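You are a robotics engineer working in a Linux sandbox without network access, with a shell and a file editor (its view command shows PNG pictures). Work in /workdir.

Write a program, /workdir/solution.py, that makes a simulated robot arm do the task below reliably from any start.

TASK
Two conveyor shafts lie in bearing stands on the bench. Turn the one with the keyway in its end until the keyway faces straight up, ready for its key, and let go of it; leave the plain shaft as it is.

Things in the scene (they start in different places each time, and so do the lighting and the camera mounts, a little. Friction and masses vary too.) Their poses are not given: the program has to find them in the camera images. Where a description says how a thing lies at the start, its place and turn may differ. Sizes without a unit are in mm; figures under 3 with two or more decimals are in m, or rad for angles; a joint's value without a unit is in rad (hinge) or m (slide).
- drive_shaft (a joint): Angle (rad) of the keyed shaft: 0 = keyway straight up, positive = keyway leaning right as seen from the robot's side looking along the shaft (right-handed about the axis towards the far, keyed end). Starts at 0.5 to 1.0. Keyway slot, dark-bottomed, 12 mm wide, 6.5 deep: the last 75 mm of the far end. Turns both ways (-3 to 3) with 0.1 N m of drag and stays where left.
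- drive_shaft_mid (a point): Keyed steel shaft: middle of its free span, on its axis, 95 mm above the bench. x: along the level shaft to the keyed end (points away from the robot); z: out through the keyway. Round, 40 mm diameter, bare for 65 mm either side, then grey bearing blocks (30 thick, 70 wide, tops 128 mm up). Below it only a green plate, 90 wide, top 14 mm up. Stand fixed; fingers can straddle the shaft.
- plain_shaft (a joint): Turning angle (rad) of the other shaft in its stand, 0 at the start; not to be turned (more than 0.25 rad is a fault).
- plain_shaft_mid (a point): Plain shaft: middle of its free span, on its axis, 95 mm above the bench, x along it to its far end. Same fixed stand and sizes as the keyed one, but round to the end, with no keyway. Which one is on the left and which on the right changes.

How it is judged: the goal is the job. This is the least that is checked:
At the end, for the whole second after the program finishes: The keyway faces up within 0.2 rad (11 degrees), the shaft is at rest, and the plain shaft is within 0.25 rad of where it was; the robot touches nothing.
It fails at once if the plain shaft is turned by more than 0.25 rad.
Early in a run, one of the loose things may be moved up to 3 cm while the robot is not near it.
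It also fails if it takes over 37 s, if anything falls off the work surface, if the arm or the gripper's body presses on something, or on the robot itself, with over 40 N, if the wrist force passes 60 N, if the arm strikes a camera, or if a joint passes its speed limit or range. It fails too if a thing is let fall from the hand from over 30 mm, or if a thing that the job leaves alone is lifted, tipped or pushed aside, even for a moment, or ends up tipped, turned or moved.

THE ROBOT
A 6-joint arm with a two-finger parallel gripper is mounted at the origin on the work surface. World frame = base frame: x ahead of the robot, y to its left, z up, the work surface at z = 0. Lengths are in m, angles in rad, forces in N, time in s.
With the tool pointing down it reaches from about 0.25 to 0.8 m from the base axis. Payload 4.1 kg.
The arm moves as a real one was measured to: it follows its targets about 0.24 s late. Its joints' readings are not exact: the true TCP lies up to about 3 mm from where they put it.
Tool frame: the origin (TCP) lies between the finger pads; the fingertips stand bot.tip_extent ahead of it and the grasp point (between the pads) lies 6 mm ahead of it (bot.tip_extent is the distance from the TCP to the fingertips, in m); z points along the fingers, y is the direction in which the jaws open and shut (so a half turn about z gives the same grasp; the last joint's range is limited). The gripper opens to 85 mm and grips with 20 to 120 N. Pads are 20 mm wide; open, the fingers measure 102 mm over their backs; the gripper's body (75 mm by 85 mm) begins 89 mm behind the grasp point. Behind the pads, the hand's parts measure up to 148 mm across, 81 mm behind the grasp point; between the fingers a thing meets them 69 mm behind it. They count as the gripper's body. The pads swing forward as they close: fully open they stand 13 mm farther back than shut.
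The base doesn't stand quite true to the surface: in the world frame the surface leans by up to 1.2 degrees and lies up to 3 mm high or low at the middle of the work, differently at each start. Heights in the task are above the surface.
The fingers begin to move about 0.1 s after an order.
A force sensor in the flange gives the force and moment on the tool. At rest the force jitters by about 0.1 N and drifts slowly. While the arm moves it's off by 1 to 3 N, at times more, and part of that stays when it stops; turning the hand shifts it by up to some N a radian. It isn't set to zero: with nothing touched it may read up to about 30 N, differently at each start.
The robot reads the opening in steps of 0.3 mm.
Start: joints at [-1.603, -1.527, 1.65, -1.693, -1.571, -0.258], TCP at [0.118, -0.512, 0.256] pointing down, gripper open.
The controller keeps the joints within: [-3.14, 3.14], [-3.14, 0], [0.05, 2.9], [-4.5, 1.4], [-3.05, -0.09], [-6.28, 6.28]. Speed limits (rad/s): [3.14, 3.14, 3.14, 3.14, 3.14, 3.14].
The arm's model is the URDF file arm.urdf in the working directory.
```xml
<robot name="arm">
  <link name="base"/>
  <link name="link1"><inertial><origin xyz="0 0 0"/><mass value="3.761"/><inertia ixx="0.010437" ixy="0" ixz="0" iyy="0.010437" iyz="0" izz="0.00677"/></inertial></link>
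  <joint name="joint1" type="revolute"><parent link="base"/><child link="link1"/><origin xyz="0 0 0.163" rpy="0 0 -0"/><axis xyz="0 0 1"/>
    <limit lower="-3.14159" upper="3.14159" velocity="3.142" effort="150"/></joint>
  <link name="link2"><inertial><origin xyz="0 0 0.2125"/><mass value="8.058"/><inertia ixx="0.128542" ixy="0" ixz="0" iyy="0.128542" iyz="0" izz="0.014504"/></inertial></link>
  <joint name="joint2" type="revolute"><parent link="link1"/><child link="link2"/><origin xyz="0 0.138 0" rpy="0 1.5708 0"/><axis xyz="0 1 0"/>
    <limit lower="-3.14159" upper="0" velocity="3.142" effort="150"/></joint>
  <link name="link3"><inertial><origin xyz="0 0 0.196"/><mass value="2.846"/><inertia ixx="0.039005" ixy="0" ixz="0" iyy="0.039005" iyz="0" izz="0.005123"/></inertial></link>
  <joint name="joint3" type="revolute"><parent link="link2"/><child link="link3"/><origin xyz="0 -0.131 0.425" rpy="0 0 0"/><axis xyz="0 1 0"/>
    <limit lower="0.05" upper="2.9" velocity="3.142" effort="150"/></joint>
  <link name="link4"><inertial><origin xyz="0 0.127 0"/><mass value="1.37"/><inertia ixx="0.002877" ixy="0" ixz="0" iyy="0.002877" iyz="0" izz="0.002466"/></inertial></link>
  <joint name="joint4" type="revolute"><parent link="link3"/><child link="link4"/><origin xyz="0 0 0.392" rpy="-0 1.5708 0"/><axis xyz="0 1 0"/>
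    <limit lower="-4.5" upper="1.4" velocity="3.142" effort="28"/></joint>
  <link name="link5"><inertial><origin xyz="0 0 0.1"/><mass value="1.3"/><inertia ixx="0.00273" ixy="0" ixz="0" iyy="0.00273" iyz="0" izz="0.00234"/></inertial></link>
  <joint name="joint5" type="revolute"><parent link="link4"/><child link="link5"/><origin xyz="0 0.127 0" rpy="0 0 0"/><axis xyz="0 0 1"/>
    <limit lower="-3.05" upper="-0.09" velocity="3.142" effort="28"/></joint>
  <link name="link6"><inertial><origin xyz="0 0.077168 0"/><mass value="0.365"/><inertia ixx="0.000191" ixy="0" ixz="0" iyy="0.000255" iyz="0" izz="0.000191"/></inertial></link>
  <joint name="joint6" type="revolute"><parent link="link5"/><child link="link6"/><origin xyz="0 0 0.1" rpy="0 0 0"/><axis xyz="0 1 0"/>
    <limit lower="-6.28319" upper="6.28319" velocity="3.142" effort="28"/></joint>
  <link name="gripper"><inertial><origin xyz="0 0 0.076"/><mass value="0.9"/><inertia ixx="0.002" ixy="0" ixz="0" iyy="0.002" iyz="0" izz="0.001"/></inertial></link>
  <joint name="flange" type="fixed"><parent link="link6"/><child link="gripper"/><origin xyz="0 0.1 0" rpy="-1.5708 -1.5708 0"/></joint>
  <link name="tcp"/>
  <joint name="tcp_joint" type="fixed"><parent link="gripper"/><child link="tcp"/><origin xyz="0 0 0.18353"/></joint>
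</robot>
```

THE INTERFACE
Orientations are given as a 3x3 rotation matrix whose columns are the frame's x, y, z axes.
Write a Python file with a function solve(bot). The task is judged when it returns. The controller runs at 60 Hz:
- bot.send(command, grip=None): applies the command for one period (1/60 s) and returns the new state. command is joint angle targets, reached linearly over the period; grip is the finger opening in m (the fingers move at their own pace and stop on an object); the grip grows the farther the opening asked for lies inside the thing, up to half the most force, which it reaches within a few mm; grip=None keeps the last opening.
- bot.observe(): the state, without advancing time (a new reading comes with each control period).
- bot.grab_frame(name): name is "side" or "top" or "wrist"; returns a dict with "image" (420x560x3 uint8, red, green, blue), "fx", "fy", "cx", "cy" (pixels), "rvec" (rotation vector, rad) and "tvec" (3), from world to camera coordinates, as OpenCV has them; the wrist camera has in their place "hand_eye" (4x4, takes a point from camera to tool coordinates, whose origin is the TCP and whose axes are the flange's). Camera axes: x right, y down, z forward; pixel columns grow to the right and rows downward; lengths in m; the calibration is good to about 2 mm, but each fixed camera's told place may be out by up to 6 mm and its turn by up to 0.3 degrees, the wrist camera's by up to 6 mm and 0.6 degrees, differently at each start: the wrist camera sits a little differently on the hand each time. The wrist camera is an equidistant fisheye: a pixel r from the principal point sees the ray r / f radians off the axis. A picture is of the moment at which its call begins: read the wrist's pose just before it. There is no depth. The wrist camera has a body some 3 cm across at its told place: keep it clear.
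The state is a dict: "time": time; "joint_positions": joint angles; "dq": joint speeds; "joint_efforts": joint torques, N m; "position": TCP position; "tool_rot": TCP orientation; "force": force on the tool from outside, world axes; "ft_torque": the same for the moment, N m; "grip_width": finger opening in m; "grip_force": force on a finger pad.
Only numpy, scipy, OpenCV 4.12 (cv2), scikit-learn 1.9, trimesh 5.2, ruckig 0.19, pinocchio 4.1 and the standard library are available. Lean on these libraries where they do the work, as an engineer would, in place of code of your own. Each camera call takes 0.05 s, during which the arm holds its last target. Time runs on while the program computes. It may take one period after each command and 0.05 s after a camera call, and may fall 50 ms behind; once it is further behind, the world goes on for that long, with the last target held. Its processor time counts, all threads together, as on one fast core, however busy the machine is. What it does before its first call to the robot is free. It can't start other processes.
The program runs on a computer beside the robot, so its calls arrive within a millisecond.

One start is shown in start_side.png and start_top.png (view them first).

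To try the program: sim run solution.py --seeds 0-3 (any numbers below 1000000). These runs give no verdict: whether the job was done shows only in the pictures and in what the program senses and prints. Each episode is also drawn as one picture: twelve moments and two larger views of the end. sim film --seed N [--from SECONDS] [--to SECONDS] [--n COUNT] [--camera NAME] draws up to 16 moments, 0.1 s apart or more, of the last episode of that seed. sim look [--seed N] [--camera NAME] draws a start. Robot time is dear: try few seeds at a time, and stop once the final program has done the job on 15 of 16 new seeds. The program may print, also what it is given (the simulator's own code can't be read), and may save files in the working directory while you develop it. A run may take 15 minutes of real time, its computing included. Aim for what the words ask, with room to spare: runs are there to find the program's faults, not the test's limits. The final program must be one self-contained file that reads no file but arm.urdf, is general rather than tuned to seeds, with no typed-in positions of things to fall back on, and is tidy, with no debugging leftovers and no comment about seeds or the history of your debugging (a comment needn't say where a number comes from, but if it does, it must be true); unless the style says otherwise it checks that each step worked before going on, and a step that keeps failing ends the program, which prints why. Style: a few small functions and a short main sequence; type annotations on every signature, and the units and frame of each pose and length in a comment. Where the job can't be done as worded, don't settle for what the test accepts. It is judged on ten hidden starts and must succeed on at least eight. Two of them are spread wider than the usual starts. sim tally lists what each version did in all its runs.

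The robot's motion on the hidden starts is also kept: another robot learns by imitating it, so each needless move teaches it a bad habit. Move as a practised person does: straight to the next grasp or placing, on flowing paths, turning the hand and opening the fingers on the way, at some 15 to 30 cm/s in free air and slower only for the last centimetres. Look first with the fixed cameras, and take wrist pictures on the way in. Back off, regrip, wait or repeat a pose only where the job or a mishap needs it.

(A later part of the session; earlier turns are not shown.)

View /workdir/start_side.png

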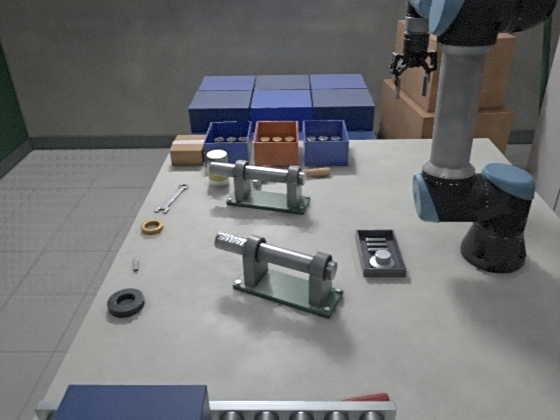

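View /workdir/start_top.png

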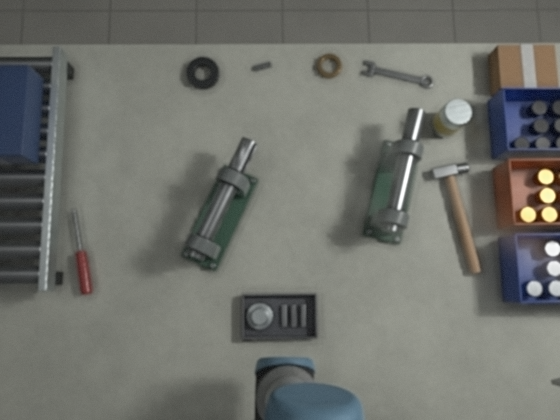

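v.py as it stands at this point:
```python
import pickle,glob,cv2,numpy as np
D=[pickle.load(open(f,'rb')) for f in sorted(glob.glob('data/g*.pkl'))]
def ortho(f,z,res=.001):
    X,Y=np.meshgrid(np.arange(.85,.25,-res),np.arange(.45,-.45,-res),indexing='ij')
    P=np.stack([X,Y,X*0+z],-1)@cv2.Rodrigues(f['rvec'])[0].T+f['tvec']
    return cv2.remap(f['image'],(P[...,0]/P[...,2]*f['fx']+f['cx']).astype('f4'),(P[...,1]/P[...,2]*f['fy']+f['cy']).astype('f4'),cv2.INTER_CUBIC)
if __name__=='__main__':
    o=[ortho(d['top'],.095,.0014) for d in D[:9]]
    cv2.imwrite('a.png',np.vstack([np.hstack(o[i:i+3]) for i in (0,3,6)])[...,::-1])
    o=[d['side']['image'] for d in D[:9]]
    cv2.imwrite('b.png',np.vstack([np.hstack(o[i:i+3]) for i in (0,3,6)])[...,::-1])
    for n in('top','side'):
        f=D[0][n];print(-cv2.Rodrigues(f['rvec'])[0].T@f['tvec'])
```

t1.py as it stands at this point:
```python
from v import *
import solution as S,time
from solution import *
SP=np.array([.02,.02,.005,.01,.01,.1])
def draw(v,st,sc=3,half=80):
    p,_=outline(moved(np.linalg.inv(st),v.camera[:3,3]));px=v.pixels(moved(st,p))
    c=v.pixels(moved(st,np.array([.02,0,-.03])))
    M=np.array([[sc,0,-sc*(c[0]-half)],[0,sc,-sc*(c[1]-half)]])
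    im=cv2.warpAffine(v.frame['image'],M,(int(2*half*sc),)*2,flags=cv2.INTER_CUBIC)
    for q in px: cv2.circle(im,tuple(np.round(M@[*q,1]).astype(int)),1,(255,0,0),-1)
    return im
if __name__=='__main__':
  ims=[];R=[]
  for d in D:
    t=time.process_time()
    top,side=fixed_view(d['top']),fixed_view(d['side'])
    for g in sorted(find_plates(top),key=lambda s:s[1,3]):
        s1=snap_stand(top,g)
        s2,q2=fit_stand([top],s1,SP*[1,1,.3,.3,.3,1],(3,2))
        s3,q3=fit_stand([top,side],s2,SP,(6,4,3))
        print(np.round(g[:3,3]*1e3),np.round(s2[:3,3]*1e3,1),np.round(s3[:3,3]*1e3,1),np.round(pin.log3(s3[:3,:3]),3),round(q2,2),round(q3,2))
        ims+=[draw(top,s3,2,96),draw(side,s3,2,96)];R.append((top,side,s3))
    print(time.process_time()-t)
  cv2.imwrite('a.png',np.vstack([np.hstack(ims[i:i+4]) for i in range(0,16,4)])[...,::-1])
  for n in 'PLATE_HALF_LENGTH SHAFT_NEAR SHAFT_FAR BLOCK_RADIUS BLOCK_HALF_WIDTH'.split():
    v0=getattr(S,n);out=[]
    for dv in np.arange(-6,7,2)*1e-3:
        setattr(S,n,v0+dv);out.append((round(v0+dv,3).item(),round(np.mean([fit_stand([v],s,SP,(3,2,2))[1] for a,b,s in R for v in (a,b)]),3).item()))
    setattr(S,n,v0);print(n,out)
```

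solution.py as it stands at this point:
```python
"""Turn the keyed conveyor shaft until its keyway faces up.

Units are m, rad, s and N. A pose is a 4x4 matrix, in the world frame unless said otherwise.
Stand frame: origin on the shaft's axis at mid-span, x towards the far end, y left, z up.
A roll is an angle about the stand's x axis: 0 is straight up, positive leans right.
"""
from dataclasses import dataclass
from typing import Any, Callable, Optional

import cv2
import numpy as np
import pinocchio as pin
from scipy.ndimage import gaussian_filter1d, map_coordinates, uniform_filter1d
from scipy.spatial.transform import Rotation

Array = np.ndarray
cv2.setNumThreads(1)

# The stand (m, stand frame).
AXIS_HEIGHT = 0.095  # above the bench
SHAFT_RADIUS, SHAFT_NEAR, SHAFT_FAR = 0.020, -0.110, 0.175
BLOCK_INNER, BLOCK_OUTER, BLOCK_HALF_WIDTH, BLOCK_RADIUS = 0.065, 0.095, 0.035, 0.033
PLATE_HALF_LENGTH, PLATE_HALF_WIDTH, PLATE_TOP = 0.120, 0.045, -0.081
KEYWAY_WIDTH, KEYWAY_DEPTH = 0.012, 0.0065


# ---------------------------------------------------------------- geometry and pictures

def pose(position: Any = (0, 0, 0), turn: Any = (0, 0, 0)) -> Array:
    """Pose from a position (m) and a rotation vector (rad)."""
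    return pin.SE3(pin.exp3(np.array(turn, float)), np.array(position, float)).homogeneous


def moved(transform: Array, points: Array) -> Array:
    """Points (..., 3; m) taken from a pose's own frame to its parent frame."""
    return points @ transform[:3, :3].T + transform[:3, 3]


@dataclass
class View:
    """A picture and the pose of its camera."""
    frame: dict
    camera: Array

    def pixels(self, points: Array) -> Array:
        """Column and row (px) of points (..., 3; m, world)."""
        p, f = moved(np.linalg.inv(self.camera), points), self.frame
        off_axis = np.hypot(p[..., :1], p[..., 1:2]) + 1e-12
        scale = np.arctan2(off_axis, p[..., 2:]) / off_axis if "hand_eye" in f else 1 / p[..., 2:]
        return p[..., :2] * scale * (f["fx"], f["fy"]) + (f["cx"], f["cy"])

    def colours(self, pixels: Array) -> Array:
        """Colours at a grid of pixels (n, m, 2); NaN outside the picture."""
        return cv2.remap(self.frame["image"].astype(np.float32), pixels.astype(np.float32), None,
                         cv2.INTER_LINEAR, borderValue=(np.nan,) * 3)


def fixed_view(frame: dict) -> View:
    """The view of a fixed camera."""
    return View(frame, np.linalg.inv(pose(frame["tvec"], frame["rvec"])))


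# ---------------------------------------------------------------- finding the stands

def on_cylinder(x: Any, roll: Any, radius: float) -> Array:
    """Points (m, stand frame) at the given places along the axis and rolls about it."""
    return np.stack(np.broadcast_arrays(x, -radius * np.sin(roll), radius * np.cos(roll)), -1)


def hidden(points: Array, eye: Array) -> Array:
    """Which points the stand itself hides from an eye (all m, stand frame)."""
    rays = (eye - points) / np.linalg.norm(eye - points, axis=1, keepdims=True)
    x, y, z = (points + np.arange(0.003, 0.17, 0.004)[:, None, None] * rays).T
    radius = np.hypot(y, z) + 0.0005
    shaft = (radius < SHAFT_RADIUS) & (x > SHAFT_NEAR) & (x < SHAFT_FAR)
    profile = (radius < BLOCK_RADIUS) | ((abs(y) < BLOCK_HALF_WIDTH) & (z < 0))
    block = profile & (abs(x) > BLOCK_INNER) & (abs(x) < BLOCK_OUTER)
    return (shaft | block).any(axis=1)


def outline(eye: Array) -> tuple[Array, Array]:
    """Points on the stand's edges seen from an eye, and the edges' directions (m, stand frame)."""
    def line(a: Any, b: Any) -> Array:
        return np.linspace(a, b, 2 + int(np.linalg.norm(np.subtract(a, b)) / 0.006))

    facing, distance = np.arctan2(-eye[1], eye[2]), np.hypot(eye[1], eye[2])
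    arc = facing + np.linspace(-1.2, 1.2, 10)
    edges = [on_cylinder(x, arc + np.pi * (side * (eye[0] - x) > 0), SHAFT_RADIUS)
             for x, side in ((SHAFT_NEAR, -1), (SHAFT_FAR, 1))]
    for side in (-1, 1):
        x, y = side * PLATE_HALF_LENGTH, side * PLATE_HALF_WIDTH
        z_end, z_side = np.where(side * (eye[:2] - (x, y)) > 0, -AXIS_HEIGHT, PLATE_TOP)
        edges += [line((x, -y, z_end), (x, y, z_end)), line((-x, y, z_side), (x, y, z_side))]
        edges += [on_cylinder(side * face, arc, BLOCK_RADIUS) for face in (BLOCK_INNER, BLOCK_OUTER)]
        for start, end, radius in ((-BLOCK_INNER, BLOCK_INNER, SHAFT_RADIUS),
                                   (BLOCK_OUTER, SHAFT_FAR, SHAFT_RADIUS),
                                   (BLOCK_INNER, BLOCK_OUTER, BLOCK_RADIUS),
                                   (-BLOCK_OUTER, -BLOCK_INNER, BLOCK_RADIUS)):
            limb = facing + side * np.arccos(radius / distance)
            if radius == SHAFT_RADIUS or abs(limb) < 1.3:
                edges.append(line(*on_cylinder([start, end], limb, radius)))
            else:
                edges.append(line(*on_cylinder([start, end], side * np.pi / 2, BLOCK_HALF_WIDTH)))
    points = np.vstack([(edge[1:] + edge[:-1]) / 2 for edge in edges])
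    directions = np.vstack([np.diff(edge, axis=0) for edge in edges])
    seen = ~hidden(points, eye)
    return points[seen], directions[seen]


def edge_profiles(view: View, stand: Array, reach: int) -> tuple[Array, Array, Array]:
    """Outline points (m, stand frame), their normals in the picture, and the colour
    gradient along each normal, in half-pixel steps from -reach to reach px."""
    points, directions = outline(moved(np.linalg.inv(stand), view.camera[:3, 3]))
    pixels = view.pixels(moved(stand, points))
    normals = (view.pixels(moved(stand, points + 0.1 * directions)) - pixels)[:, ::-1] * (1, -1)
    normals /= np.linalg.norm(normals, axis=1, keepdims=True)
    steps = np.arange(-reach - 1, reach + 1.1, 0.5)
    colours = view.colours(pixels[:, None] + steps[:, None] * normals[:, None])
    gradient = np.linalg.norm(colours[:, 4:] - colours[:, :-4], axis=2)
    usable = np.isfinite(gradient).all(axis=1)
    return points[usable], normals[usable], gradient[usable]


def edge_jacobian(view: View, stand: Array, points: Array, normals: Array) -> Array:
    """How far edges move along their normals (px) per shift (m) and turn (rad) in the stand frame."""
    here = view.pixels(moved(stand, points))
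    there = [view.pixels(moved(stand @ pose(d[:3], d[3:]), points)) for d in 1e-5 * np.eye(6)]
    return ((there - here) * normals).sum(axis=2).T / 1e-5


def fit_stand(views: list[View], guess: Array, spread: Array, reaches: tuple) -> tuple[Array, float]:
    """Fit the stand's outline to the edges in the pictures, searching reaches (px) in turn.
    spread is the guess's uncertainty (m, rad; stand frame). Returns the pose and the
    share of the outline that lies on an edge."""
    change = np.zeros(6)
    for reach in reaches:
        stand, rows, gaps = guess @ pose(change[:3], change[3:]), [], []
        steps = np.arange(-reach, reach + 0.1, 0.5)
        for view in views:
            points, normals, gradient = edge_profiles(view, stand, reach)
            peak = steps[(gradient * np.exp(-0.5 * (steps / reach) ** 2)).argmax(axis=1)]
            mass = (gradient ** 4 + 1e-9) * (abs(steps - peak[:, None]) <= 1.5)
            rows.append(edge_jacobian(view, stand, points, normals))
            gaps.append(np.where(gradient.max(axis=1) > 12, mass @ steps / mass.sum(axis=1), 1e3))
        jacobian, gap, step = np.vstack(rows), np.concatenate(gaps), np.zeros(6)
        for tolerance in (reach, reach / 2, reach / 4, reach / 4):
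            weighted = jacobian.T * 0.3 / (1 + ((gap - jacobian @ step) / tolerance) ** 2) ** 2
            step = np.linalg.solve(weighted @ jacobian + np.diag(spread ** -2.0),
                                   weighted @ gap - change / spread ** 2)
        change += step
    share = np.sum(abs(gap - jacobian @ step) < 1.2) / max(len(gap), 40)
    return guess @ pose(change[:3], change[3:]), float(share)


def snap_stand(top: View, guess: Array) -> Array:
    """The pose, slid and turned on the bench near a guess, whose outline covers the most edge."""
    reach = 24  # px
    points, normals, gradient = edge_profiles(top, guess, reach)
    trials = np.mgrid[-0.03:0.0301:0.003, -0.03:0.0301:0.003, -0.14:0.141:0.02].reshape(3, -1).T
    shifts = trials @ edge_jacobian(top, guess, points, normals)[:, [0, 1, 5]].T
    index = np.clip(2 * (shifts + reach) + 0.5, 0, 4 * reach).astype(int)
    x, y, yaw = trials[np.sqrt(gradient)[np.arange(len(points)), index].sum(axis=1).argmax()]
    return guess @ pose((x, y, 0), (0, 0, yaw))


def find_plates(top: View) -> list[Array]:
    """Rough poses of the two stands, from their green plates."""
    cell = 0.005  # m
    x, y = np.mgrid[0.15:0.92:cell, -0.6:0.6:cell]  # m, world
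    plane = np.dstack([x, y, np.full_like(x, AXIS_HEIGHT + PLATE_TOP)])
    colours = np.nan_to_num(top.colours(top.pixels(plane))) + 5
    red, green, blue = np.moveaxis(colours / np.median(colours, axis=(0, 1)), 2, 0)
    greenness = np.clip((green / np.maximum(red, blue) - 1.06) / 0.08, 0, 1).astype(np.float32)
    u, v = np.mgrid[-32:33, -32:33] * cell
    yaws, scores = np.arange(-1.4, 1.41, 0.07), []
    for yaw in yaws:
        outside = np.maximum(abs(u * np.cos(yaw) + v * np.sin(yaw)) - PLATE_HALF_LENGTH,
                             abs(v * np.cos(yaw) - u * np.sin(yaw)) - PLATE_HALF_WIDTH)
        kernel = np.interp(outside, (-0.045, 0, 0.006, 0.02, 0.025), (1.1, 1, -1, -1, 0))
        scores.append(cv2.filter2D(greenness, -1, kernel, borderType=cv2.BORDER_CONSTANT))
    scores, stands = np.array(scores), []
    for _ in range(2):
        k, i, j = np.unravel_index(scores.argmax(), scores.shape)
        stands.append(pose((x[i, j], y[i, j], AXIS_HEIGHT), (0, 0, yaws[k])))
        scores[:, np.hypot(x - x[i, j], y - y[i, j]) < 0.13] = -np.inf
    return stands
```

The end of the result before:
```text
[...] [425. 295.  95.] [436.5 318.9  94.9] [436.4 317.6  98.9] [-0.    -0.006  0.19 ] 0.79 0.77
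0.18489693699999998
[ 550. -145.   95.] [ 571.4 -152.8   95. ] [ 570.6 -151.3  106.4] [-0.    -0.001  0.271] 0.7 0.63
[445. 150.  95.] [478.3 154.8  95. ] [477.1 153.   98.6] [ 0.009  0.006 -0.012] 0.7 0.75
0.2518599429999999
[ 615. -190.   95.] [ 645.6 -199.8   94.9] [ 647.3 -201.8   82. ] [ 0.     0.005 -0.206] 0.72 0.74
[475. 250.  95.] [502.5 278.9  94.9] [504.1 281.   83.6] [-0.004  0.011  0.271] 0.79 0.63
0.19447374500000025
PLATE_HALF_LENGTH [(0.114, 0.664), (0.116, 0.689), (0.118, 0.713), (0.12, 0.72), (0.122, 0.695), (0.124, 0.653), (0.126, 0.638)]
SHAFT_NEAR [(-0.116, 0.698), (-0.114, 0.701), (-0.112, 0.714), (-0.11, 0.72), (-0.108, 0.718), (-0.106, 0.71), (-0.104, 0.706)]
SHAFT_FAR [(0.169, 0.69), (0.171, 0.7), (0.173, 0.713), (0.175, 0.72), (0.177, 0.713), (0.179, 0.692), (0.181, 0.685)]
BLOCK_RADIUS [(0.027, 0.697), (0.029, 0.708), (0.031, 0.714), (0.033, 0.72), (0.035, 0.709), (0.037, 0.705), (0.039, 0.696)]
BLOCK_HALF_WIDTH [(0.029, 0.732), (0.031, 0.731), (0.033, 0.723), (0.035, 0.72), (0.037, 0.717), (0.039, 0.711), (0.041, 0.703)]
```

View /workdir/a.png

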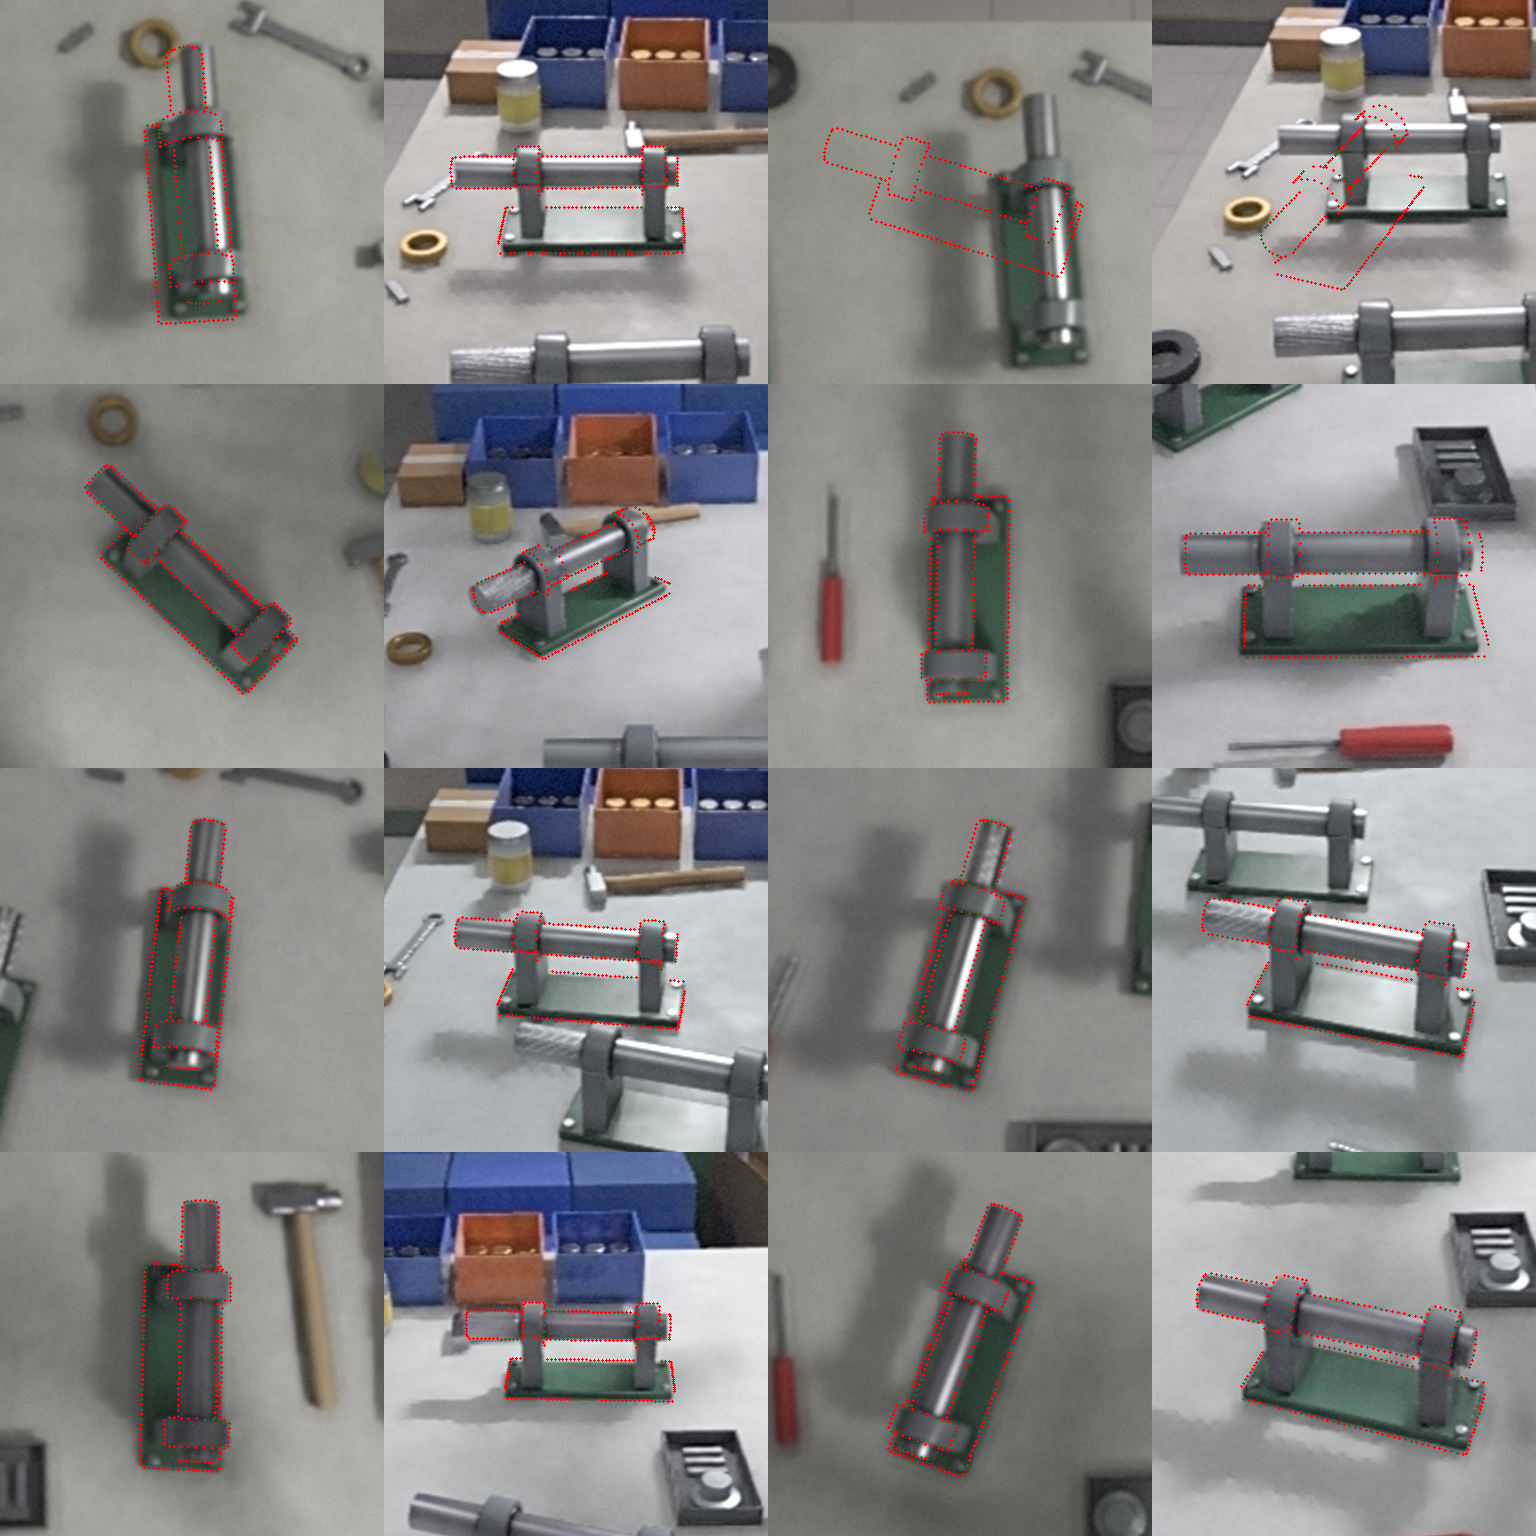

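```bash
cd /workdir; cat > t2.py <<'E'
from t1 import *
o=[]
for d in D:
    top=fixed_view(d['top']);cell=.005
    x, y = np.mgrid[0.15:0.92:cell, -0.6:0.6:cell]
    plane = np.dstack([x, y, np.full_like(x, AXIS_HEIGHT + PLATE_TOP)])
    colours = np.nan_to_num(top.colours(top.pixels(plane))) + 5
    red, green, blue = np.moveaxis(colours / np.median(colours, axis=(0, 1)), 2, 0)
    g=np.clip((green/np.maximum(red,blue)-1)*800,0,255);g2=np.clip((green/red-1)*400,0,255)
    o.append(np.hstack([colours,np.dstack([g]*3),np.dstack([g2]*3)]).clip(0,255).astype('u1'))
cv2.imwrite('a.png',np.vstack([np.hstack(o[i:i+2]) for i in range(0,10,2)])[...,::-1])
E
python t2.py
```

View /workdir/a.png

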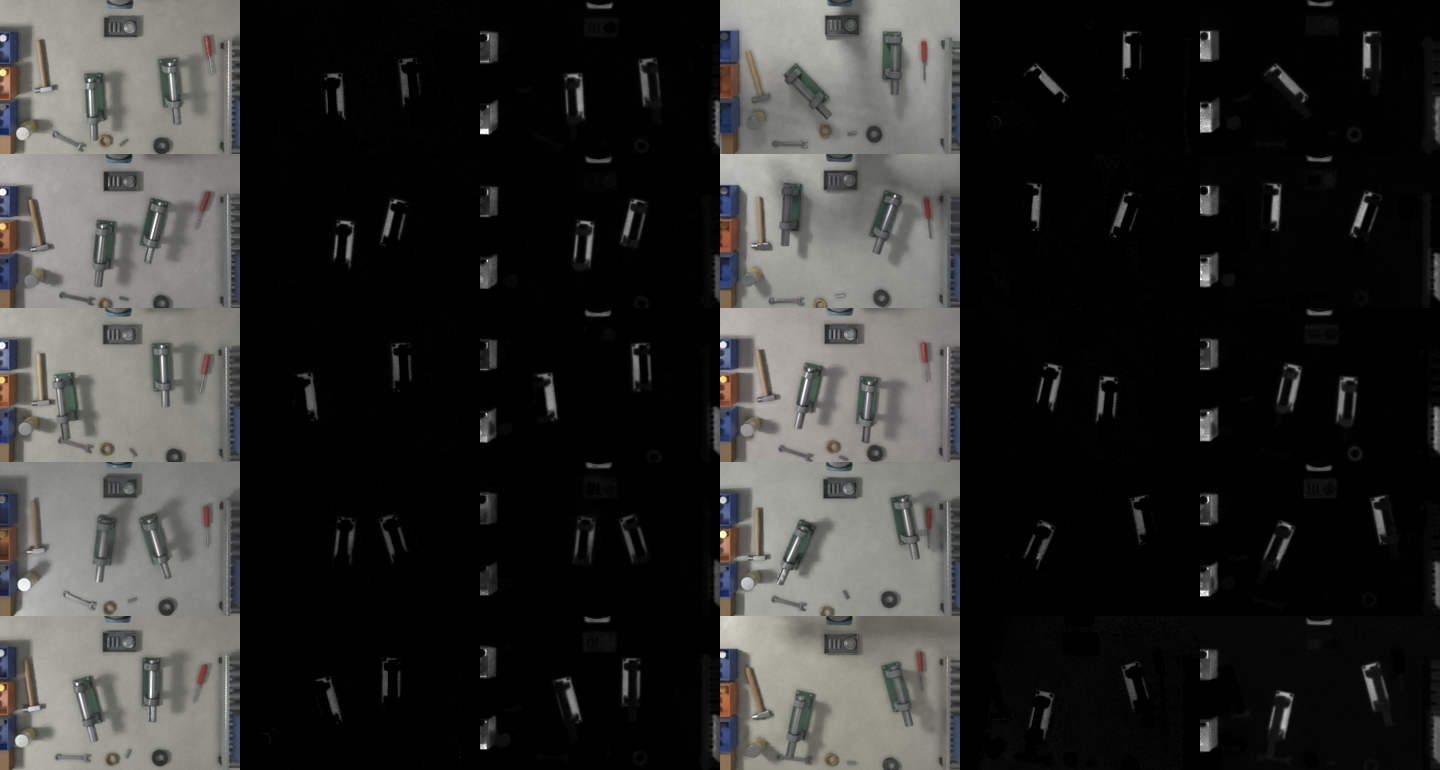

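```bash
cd /workdir; python - <<'E'
s=open('solution.py').read()
s=s[:s.index('def snap_stand')]+'''def plate_grid(half_length: float, half_width: float, cell: float) -> Array:
    """A grid of points (m, stand frame) level with the plate's top."""
    n, m = round(half_length / cell), round(half_width / cell)
    x, y = np.mgrid[-n:n + 1, -m:m + 1] * cell
    return np.dstack([x, y, np.full_like(x, PLATE_TOP)])


def greenness(image: Array) -> Array:
    """How much greener than the bench each pixel is, 0 to 1."""
    colours = cv2.GaussianBlur(image.astype(np.float32), (0, 0), 0.8) + 5
    red, green, blue = np.moveaxis(colours / np.median(colours[::8, ::8], axis=(0, 1)), 2, 0)
    return np.clip((green / np.maximum(red, blue) - 1.025) / 0.08, 0, 1)


def match_plate(top: View, green: Array, guess: Array, yaws: Array) -> Array:
    """The stand pose near a guess whose unhidden part of the plate best matches the green."""
    cell, slack = 0.003, 22  # m, cells
    grid = plate_grid(0.135, 0.06, cell)
    template = (abs(grid[..., 0]) < PLATE_HALF_LENGTH) & (abs(grid[..., 1]) < PLATE_HALF_WIDTH)
    template[template] = ~hidden(grid[template], top.eye(guess))
    area, matches = plate_grid(0.135 + slack * cell, 0.06 + slack * cell, cell), []
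    for yaw in yaws:
        turned = guess @ pose(turn=(0, 0, yaw))
        patch = np.nan_to_num(sample(green, top.pixels(moved(turned, area))))
        scores = cv2.matchTemplate(patch, template.astype(np.float32), cv2.TM_CCOEFF)
        _, score, _, (j, i) = cv2.minMaxLoc(scores)
        matches.append((score, turned @ pose(((i - slack) * cell, (j - slack) * cell, 0))))
    return max(matches, key=lambda match: match[0])[1]


def find_stands(top: View, side: View) -> list[Array]:
    """Poses of the two stands, from the fixed cameras."""
    green = greenness(top.frame["image"])
    bench = plate_grid(0.38, 0.6, 0.005) + (0.53, 0, AXIS_HEIGHT)  # m, world: the arm's reach
    unclaimed, stands = np.nan_to_num(sample(green, top.pixels(bench))), []
    for _ in range(2):
        x, y, _ = bench.reshape(-1, 3)[cv2.GaussianBlur(unclaimed, (0, 0), 9).argmax()]
        stand = pose((x, y, AXIS_HEIGHT))
        for yaws in (np.linspace(-1.2, 1.2, 17), np.linspace(-0.3, 0.3, 9), np.linspace(-0.06, 0.06, 7)):
            stand = match_plate(top, green, stand, yaws)
        stand, _ = fit_stand([top], stand, np.array([5, 5, 1, 3, 3, 30]) / 1000, (3, 2))
        stand, share = fit_stand([top, side], stand, np.array([3, 3, 6, 5, 5, 20]) / 1000, (6, 4, 3))
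        if share > 0.35:
            stands.append(stand)
        unclaimed[(abs(moved(np.linalg.inv(stand), bench))[..., :2] < (0.15, 0.07)).all(axis=2)] = 0
    return stands
'''
a=s.index('    def colours(');b=s.index('def fixed_view')
s=s[:a]+'''    def eye(self, stand: Array) -> Array:
        """The camera's place (m, stand frame)."""
        return moved(np.linalg.inv(stand), self.camera[:3, 3])

    @cached_property
    def tones(self) -> Array:
        """Two channels, log brightness and log greenness, in which the light level cancels."""
        logs = cv2.log(cv2.GaussianBlur(self.frame["image"].astype(np.float32), (0, 0), 0.7) + 20)
        return cv2.transform(logs, np.array([[1 / 3, 1 / 3, 1 / 3], [-1.5, 2.5, -1]]))


def sample(image: Array, pixels: Array) -> Array:
    """A float image's values at a grid of pixels (n, m, 2); NaN outside it."""
    return cv2.remap(image, pixels.astype(np.float32), None, cv2.INTER_LINEAR, borderValue=(np.nan,) * 2)


'''+s[b:]
s=s.replace('from typing','from functools import cached_property\nfrom typing')
s=s.replace("outline(moved(np.linalg.inv(stand), view.camera[:3, 3]))","outline(view.eye(stand))")
s=s.replace("view.colours(pixels[","sample(view.tones, pixels[").replace("axis=1) > 12,","axis=1) > 0.06,")
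open('solution.py','w').write(s)
t=open('t1.py').read()
t=t[:t.index("if __name__")]+'''if __name__=='__main__':
  ims=[];E=[]
  for d in D:
    t=time.process_time()
    top,side=fixed_view(d['top']),fixed_view(d['side'])
    st=find_stands(top,side);print(time.process_time()-t)
    for s3 in sorted(st,key=lambda s:-s[1,3]):
        print(np.round(s3[:3,3]*1e3,1),np.round(pin.log3(s3[:3,:3]),3),fit_stand([top,side],s3,SP,(3,))[1])
        ims+=[draw(top,s3,2,90)]
        s4=fit_stand([top],s3,SP*[1,1,.1,.1,.1,1],(2,2))[0]
        x,y=np.mgrid[.19:0:-.0005,.04:-.04:-.0005]
        E.append(sample(top.frame['image'].astype('f4'),top.pixels(moved(s4,np.dstack([x,y,0*x])))))
  cv2.imwrite('a.png',np.vstack([np.hstack(ims[i:i+4]) for i in range(0,20,4)])[...,::-1])
  cv2.imwrite('b.png',1.3*np.vstack([np.hstack(E[i:i+10]) for i in range(0,20,10)])[...,::-1])
'''
open('t1.py','w').write(t)
E
OMP_NUM_THREADS=1 python t1.py
```

View /workdir/a.png

View /workdir/b.png

```text
0.15439724499999996
[557.4 248.3 100.5] [-0.001  0.002  0.105] 0.529045643153527
[ 633.6 -129.5   92.7] [-0.     0.001  0.062] 0.5979166666666667
0.14699503999999997
[426.  255.8 101.5] [ 0.005  0.001 -0.004] 0.688659793814433
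[ 579.8 -172.1   99.1] [-0.    -0.002  0.771] 0.6258064516129033
0.14794723900000006
[494.4 170.5  96.3] [ 0.    -0.001 -0.232] 0.7039337474120083
[601.5 -85.2  90.1] [ 0.002  0.    -0.105] 0.7561475409836066
0.1514254639999999
[456.8 227.3  97.3] [ 0.003  0.002 -0.344] 0.6652719665271967
[ 413.7 -248.7   88.8] [ 0.001  0.001 -0.068] 0.6768916155419223
0.14976683199999985
[441.9 206.9  93.8] [ 0.002 -0.003  0.027] 0.7107942973523421
[ 593.6 -273.2   97.8] [ 0.001 -0.003  0.115] 0.7541322314049587
0.1473807170000001
[611.9 132.8  96.2] [ 0.003  0.001 -0.087] 0.7112970711297071
[ 548.4 -158.1   99.1] [ 0.002  0.001 -0.201] 0.7023060796645703
0.1467548890000001
[536.1 170.   96.1] [0.003 0.001 0.299] 0.7145790554414785
[544.5 -80.5  95.9] [ 0.002  0.001 -0.114] 0.8229376257545271
0.14105707499999998
[436.6 317.9  99.7] [ 0.001 -0.002  0.188] 0.7172557172557172
[ 563.5 -211.9   93.2] [ 0.002 -0.001 -0.416] 0.767590618336887
0.14152293800000004
[477.2 153.3  98.8] [ 0.003  0.002 -0.01 ] 0.7784552845528455
[ 574.5 -163.5  100.2] [0.001 0.002 0.269] 0.6804979253112033
0.14035133899999996
[504.  281.   83.6] [0.001 0.003 0.271] 0.6871035940803383
[ 646.8 -201.3   82.6] [-0.001  0.001 -0.204] 0.8008565310492506
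[ WARN:0@2.286] global loadsave.cpp:1063 imwrite_ Unsupported depth image for selected encoder is fallbacked to CV_8U.
```

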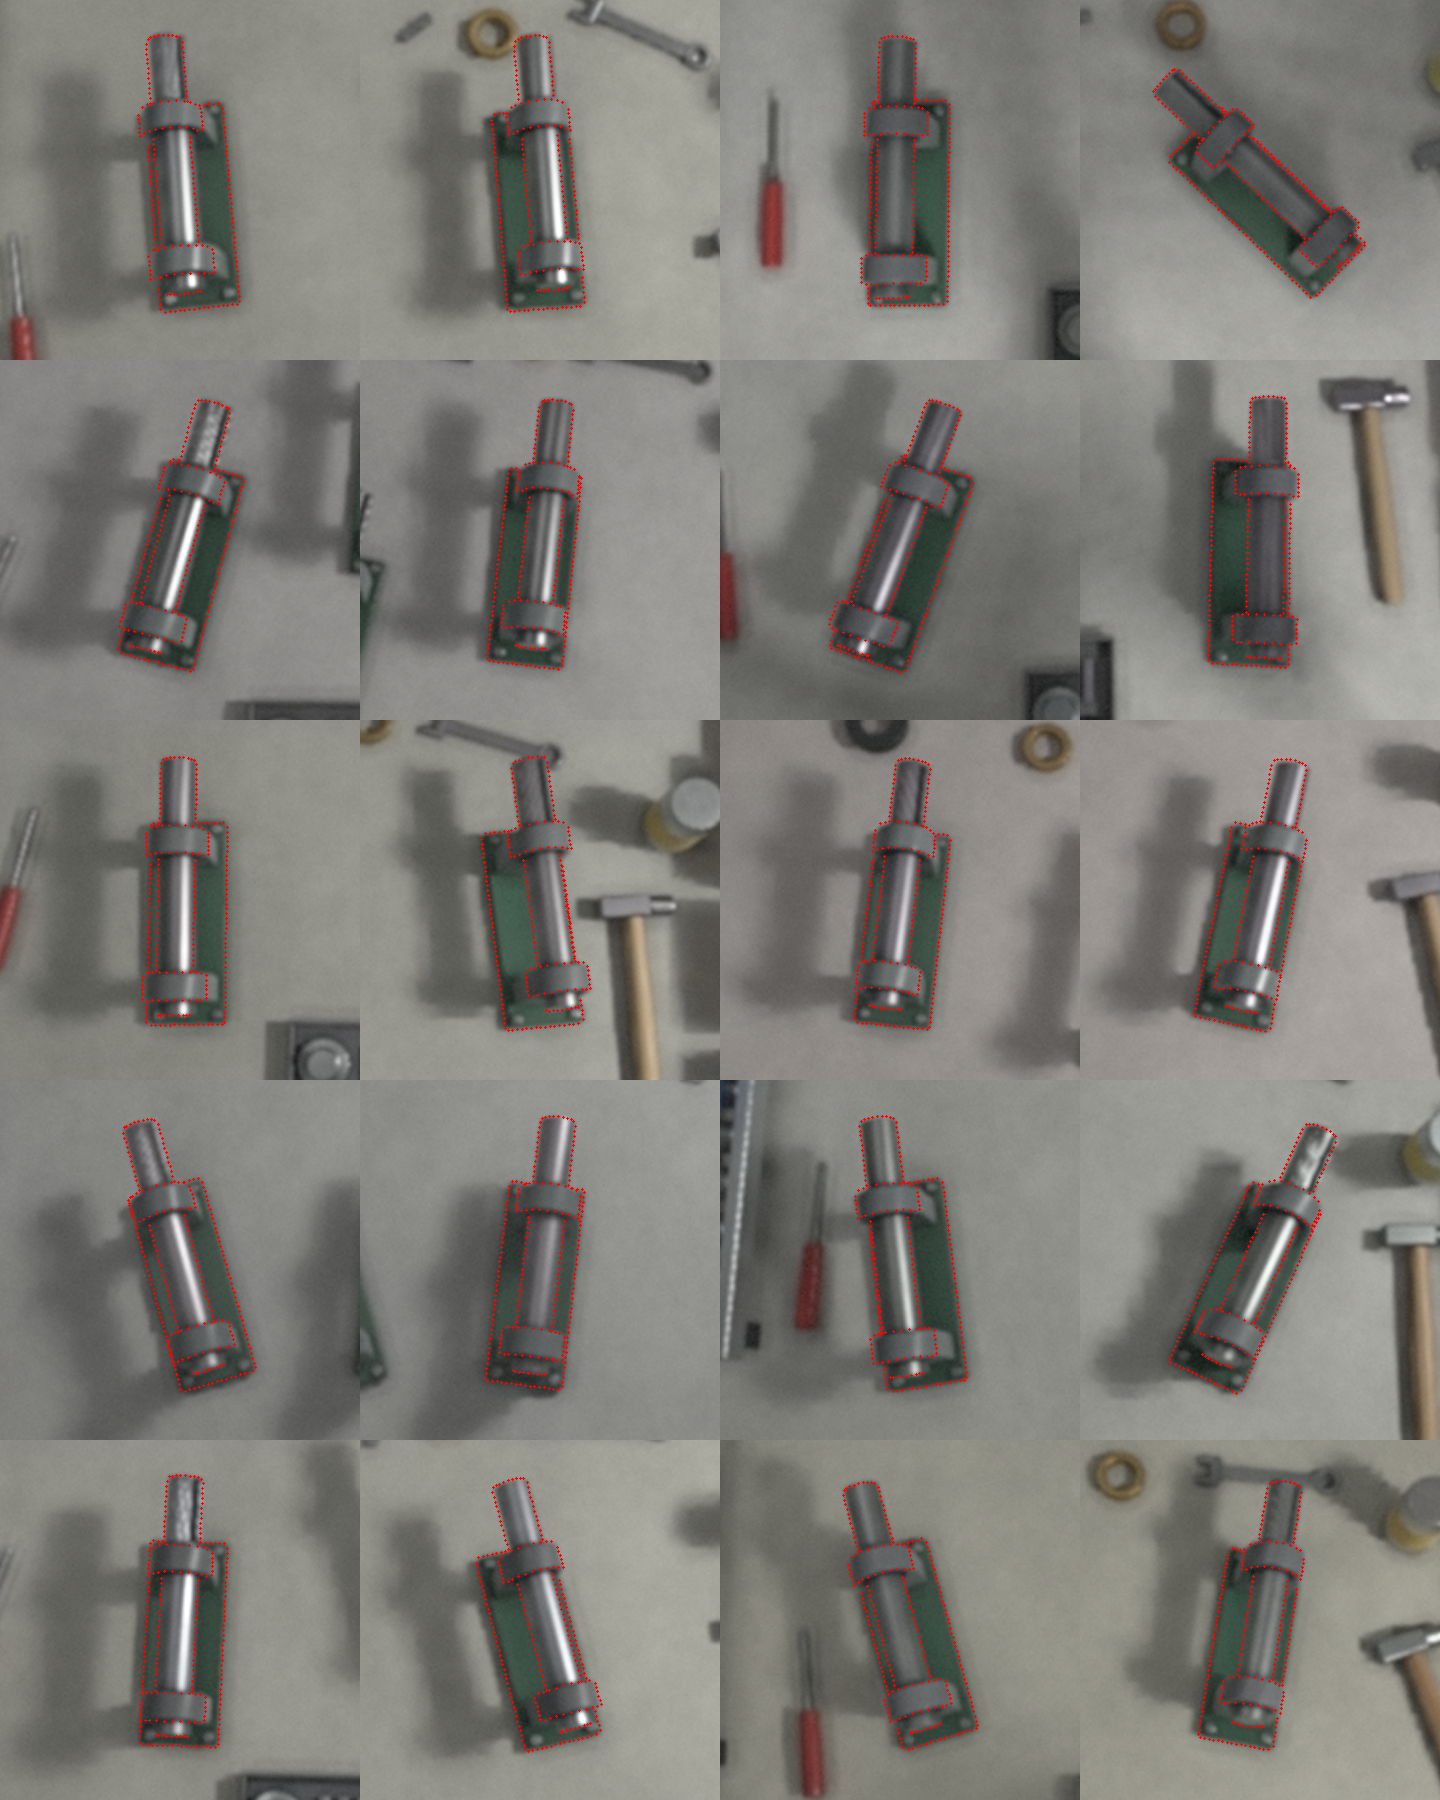

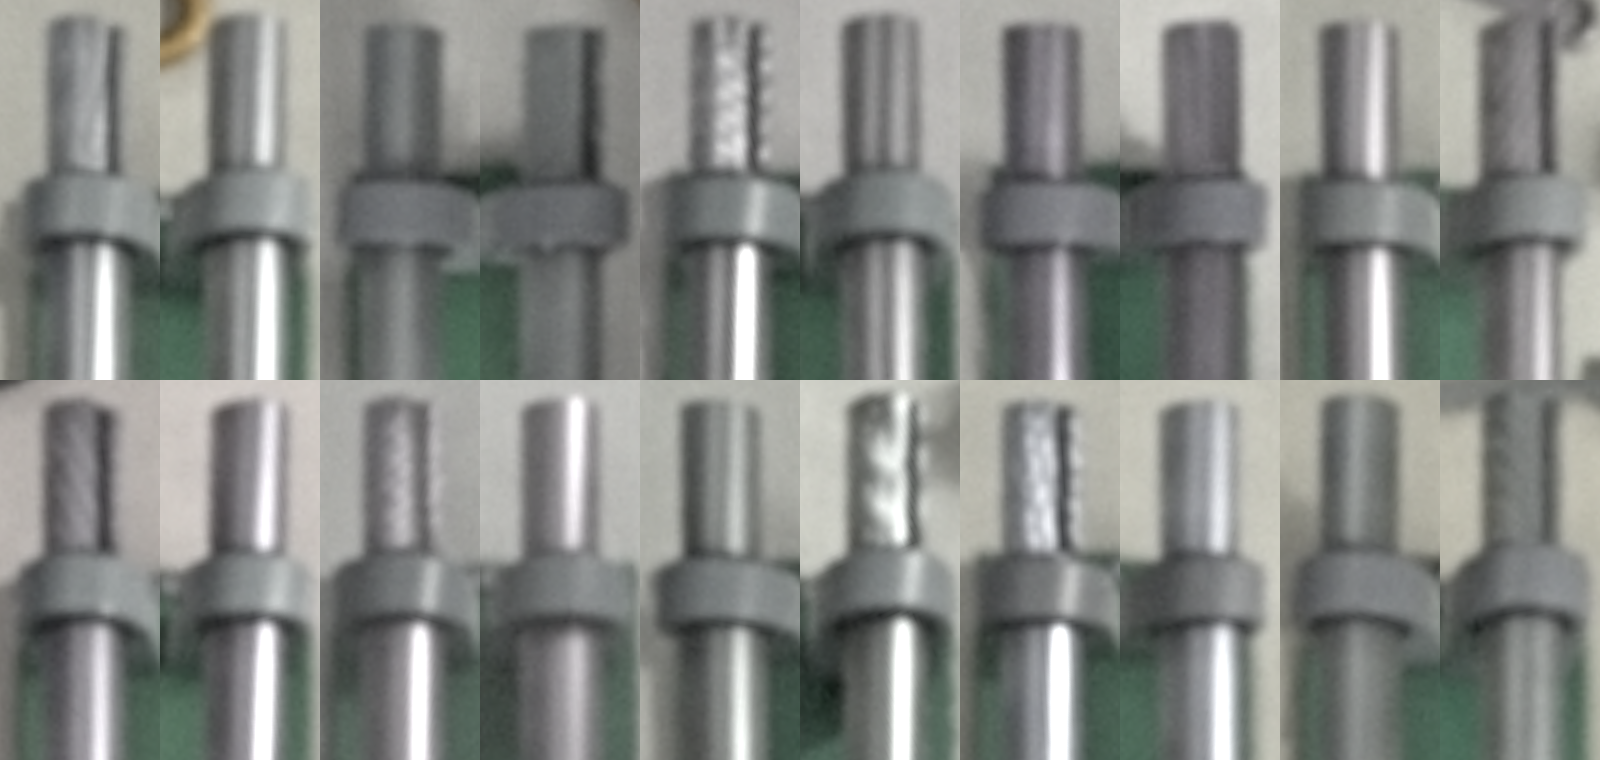

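```bash
cd /workdir; python - <<'E'
s=open('solution.py').read()
s=s.replace("def outline(eye","def stand_outline(eye")
a=s.index('    def line(a');b=s.index('    facing, distance')
s=s[:a]+s[b:]
s=s.replace('def hidden(','''def line(start: Any, end: Any, spacing: float = 0.006) -> Array:
    """Evenly spaced points (m) from start to end."""
    return np.linspace(start, end, 2 + int(np.linalg.norm(np.subtract(start, end)) / spacing))


def pieces(edges: list[Array]) -> tuple[Array, Array]:
    """Middles and directions (m) of the pieces of some polylines."""
    return (np.vstack([(edge[1:] + edge[:-1]) / 2 for edge in edges]),
            np.vstack([np.diff(edge, axis=0) for edge in edges]))


def hidden(''')
a=s.index('    points = np.vstack([(edge');b=s.index('    seen = ~hidden')
s=s[:a]+'    points, directions = pieces(edges)\n'+s[b:]
a=s.index('def edge_profiles');b=s.index('def plate_grid')
m=s[a:b].replace('fit_stand(views: list[View],','fit_outline(views: list[View], outline: Outline,').replace("the stand's outline","a body's outline").replace('stand','body').replace('edge_profiles(view: View,','edge_profiles(view: View, outline: Outline,').replace('edge_profiles(view,','edge_profiles(view, outline,')
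s=s[:a]+'''def pad_outline(eye: Array) -> tuple[Array, Array]:
    """The open finger pads' edges seen from an eye, and their directions (m, tool frame)."""
    x, y, z = np.sign(eye[0]) * PAD_HALF_WIDTH, OPEN / 2, OPEN_TIP
    return pieces([line(start, end, 0.002) * (1, side, 1) for side in (-1, 1) for start, end in (
        ((x, y, z), (-x, y, z)), ((-x, y, z), (-x, y, z - 0.03)), ((x, y + PAD_THICKNESS, z), (x, y + PAD_THICKNESS, z - 0.03)))])


'''+m+s[b:]
s=s.replace('fit_stand([top],','fit_outline([top], stand_outline,').replace('fit_stand([top, side],','fit_outline([top, side], stand_outline,')
s=s.replace('cv2.setNum','Outline = Callable[[Array], tuple[Array, Array]]\ncv2.setNum')
s=s.replace('0.012, 0.0065\n','0.012, 0.0065\n\n# The hand (m, tool frame).\nOPEN, OPEN_TIP, PAD_HALF_WIDTH, PAD_THICKNESS = 0.085, 0.012, 0.010, 0.003\n')
open('solution.py','w').write(s)
E
cat > t3.py <<'E'
from v import *
from solution import *
ims=[]
for d in D:
    v=View(d['wrist'],d['wrist']['hand_eye'])
    h,q=fit_outline([v],pad_outline,np.eye(4),np.array([4,4,4,5,5,5])/1e3,(10,6,4,3,2))
    print(np.round(h[:3,3]*1e3,1),np.round(pin.log3(h[:3,:3]),3),q)
    sc=4;M=np.array([[sc,0,-sc*165.],[0,sc,-sc*215.]])
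    im=cv2.warpAffine(v.frame['image'],M,(1000,380),flags=cv2.INTER_CUBIC)
    for p in v.pixels(moved(h,pad_outline(np.ones(3))[0])): cv2.circle(im,tuple(np.round(M@[*p,1]).astype(int)),1,(255,0,0),-1)
    ims.append(im)
cv2.imwrite('a.png',np.vstack([np.hstack(ims[i:i+2]) for i in range(0,8,2)])[...,::-1])
E
python t3.py
```

View /workdir/a.png

```text
[-1.9  2.8 -3. ] [ 0.001 -0.    -0.001] 0.627906976744186
[-0.8 -3.1 -3.2] [ 0. -0. -0.] 0.6627906976744186
[-7.7  2.  -1.6] [0. 0. 0.] 0.5813953488372093
[ 1.2  2.4 -0.3] [-0. -0.  0.] 0.5813953488372093
[-3.   1.2 -3.9] [ 0. -0. -0.] 0.5697674418604651
[-1.8  1.2  1.4] [ 0.001 -0.    -0.001] 0.5930232558139535
[-3.2  3.2 -4.7] [-0. -0.  0.] 0.47674418604651164
[-3.5 -0.4 -3.5] [ 0.001 -0.    -0.   ] 0.5930232558139535
[-4.7 -0.9 -3.5] [-0.  0.  0.] 0.5813953488372093
[-3.   3.6 -3.5] [ 0. -0. -0.] 0.5813953488372093
```

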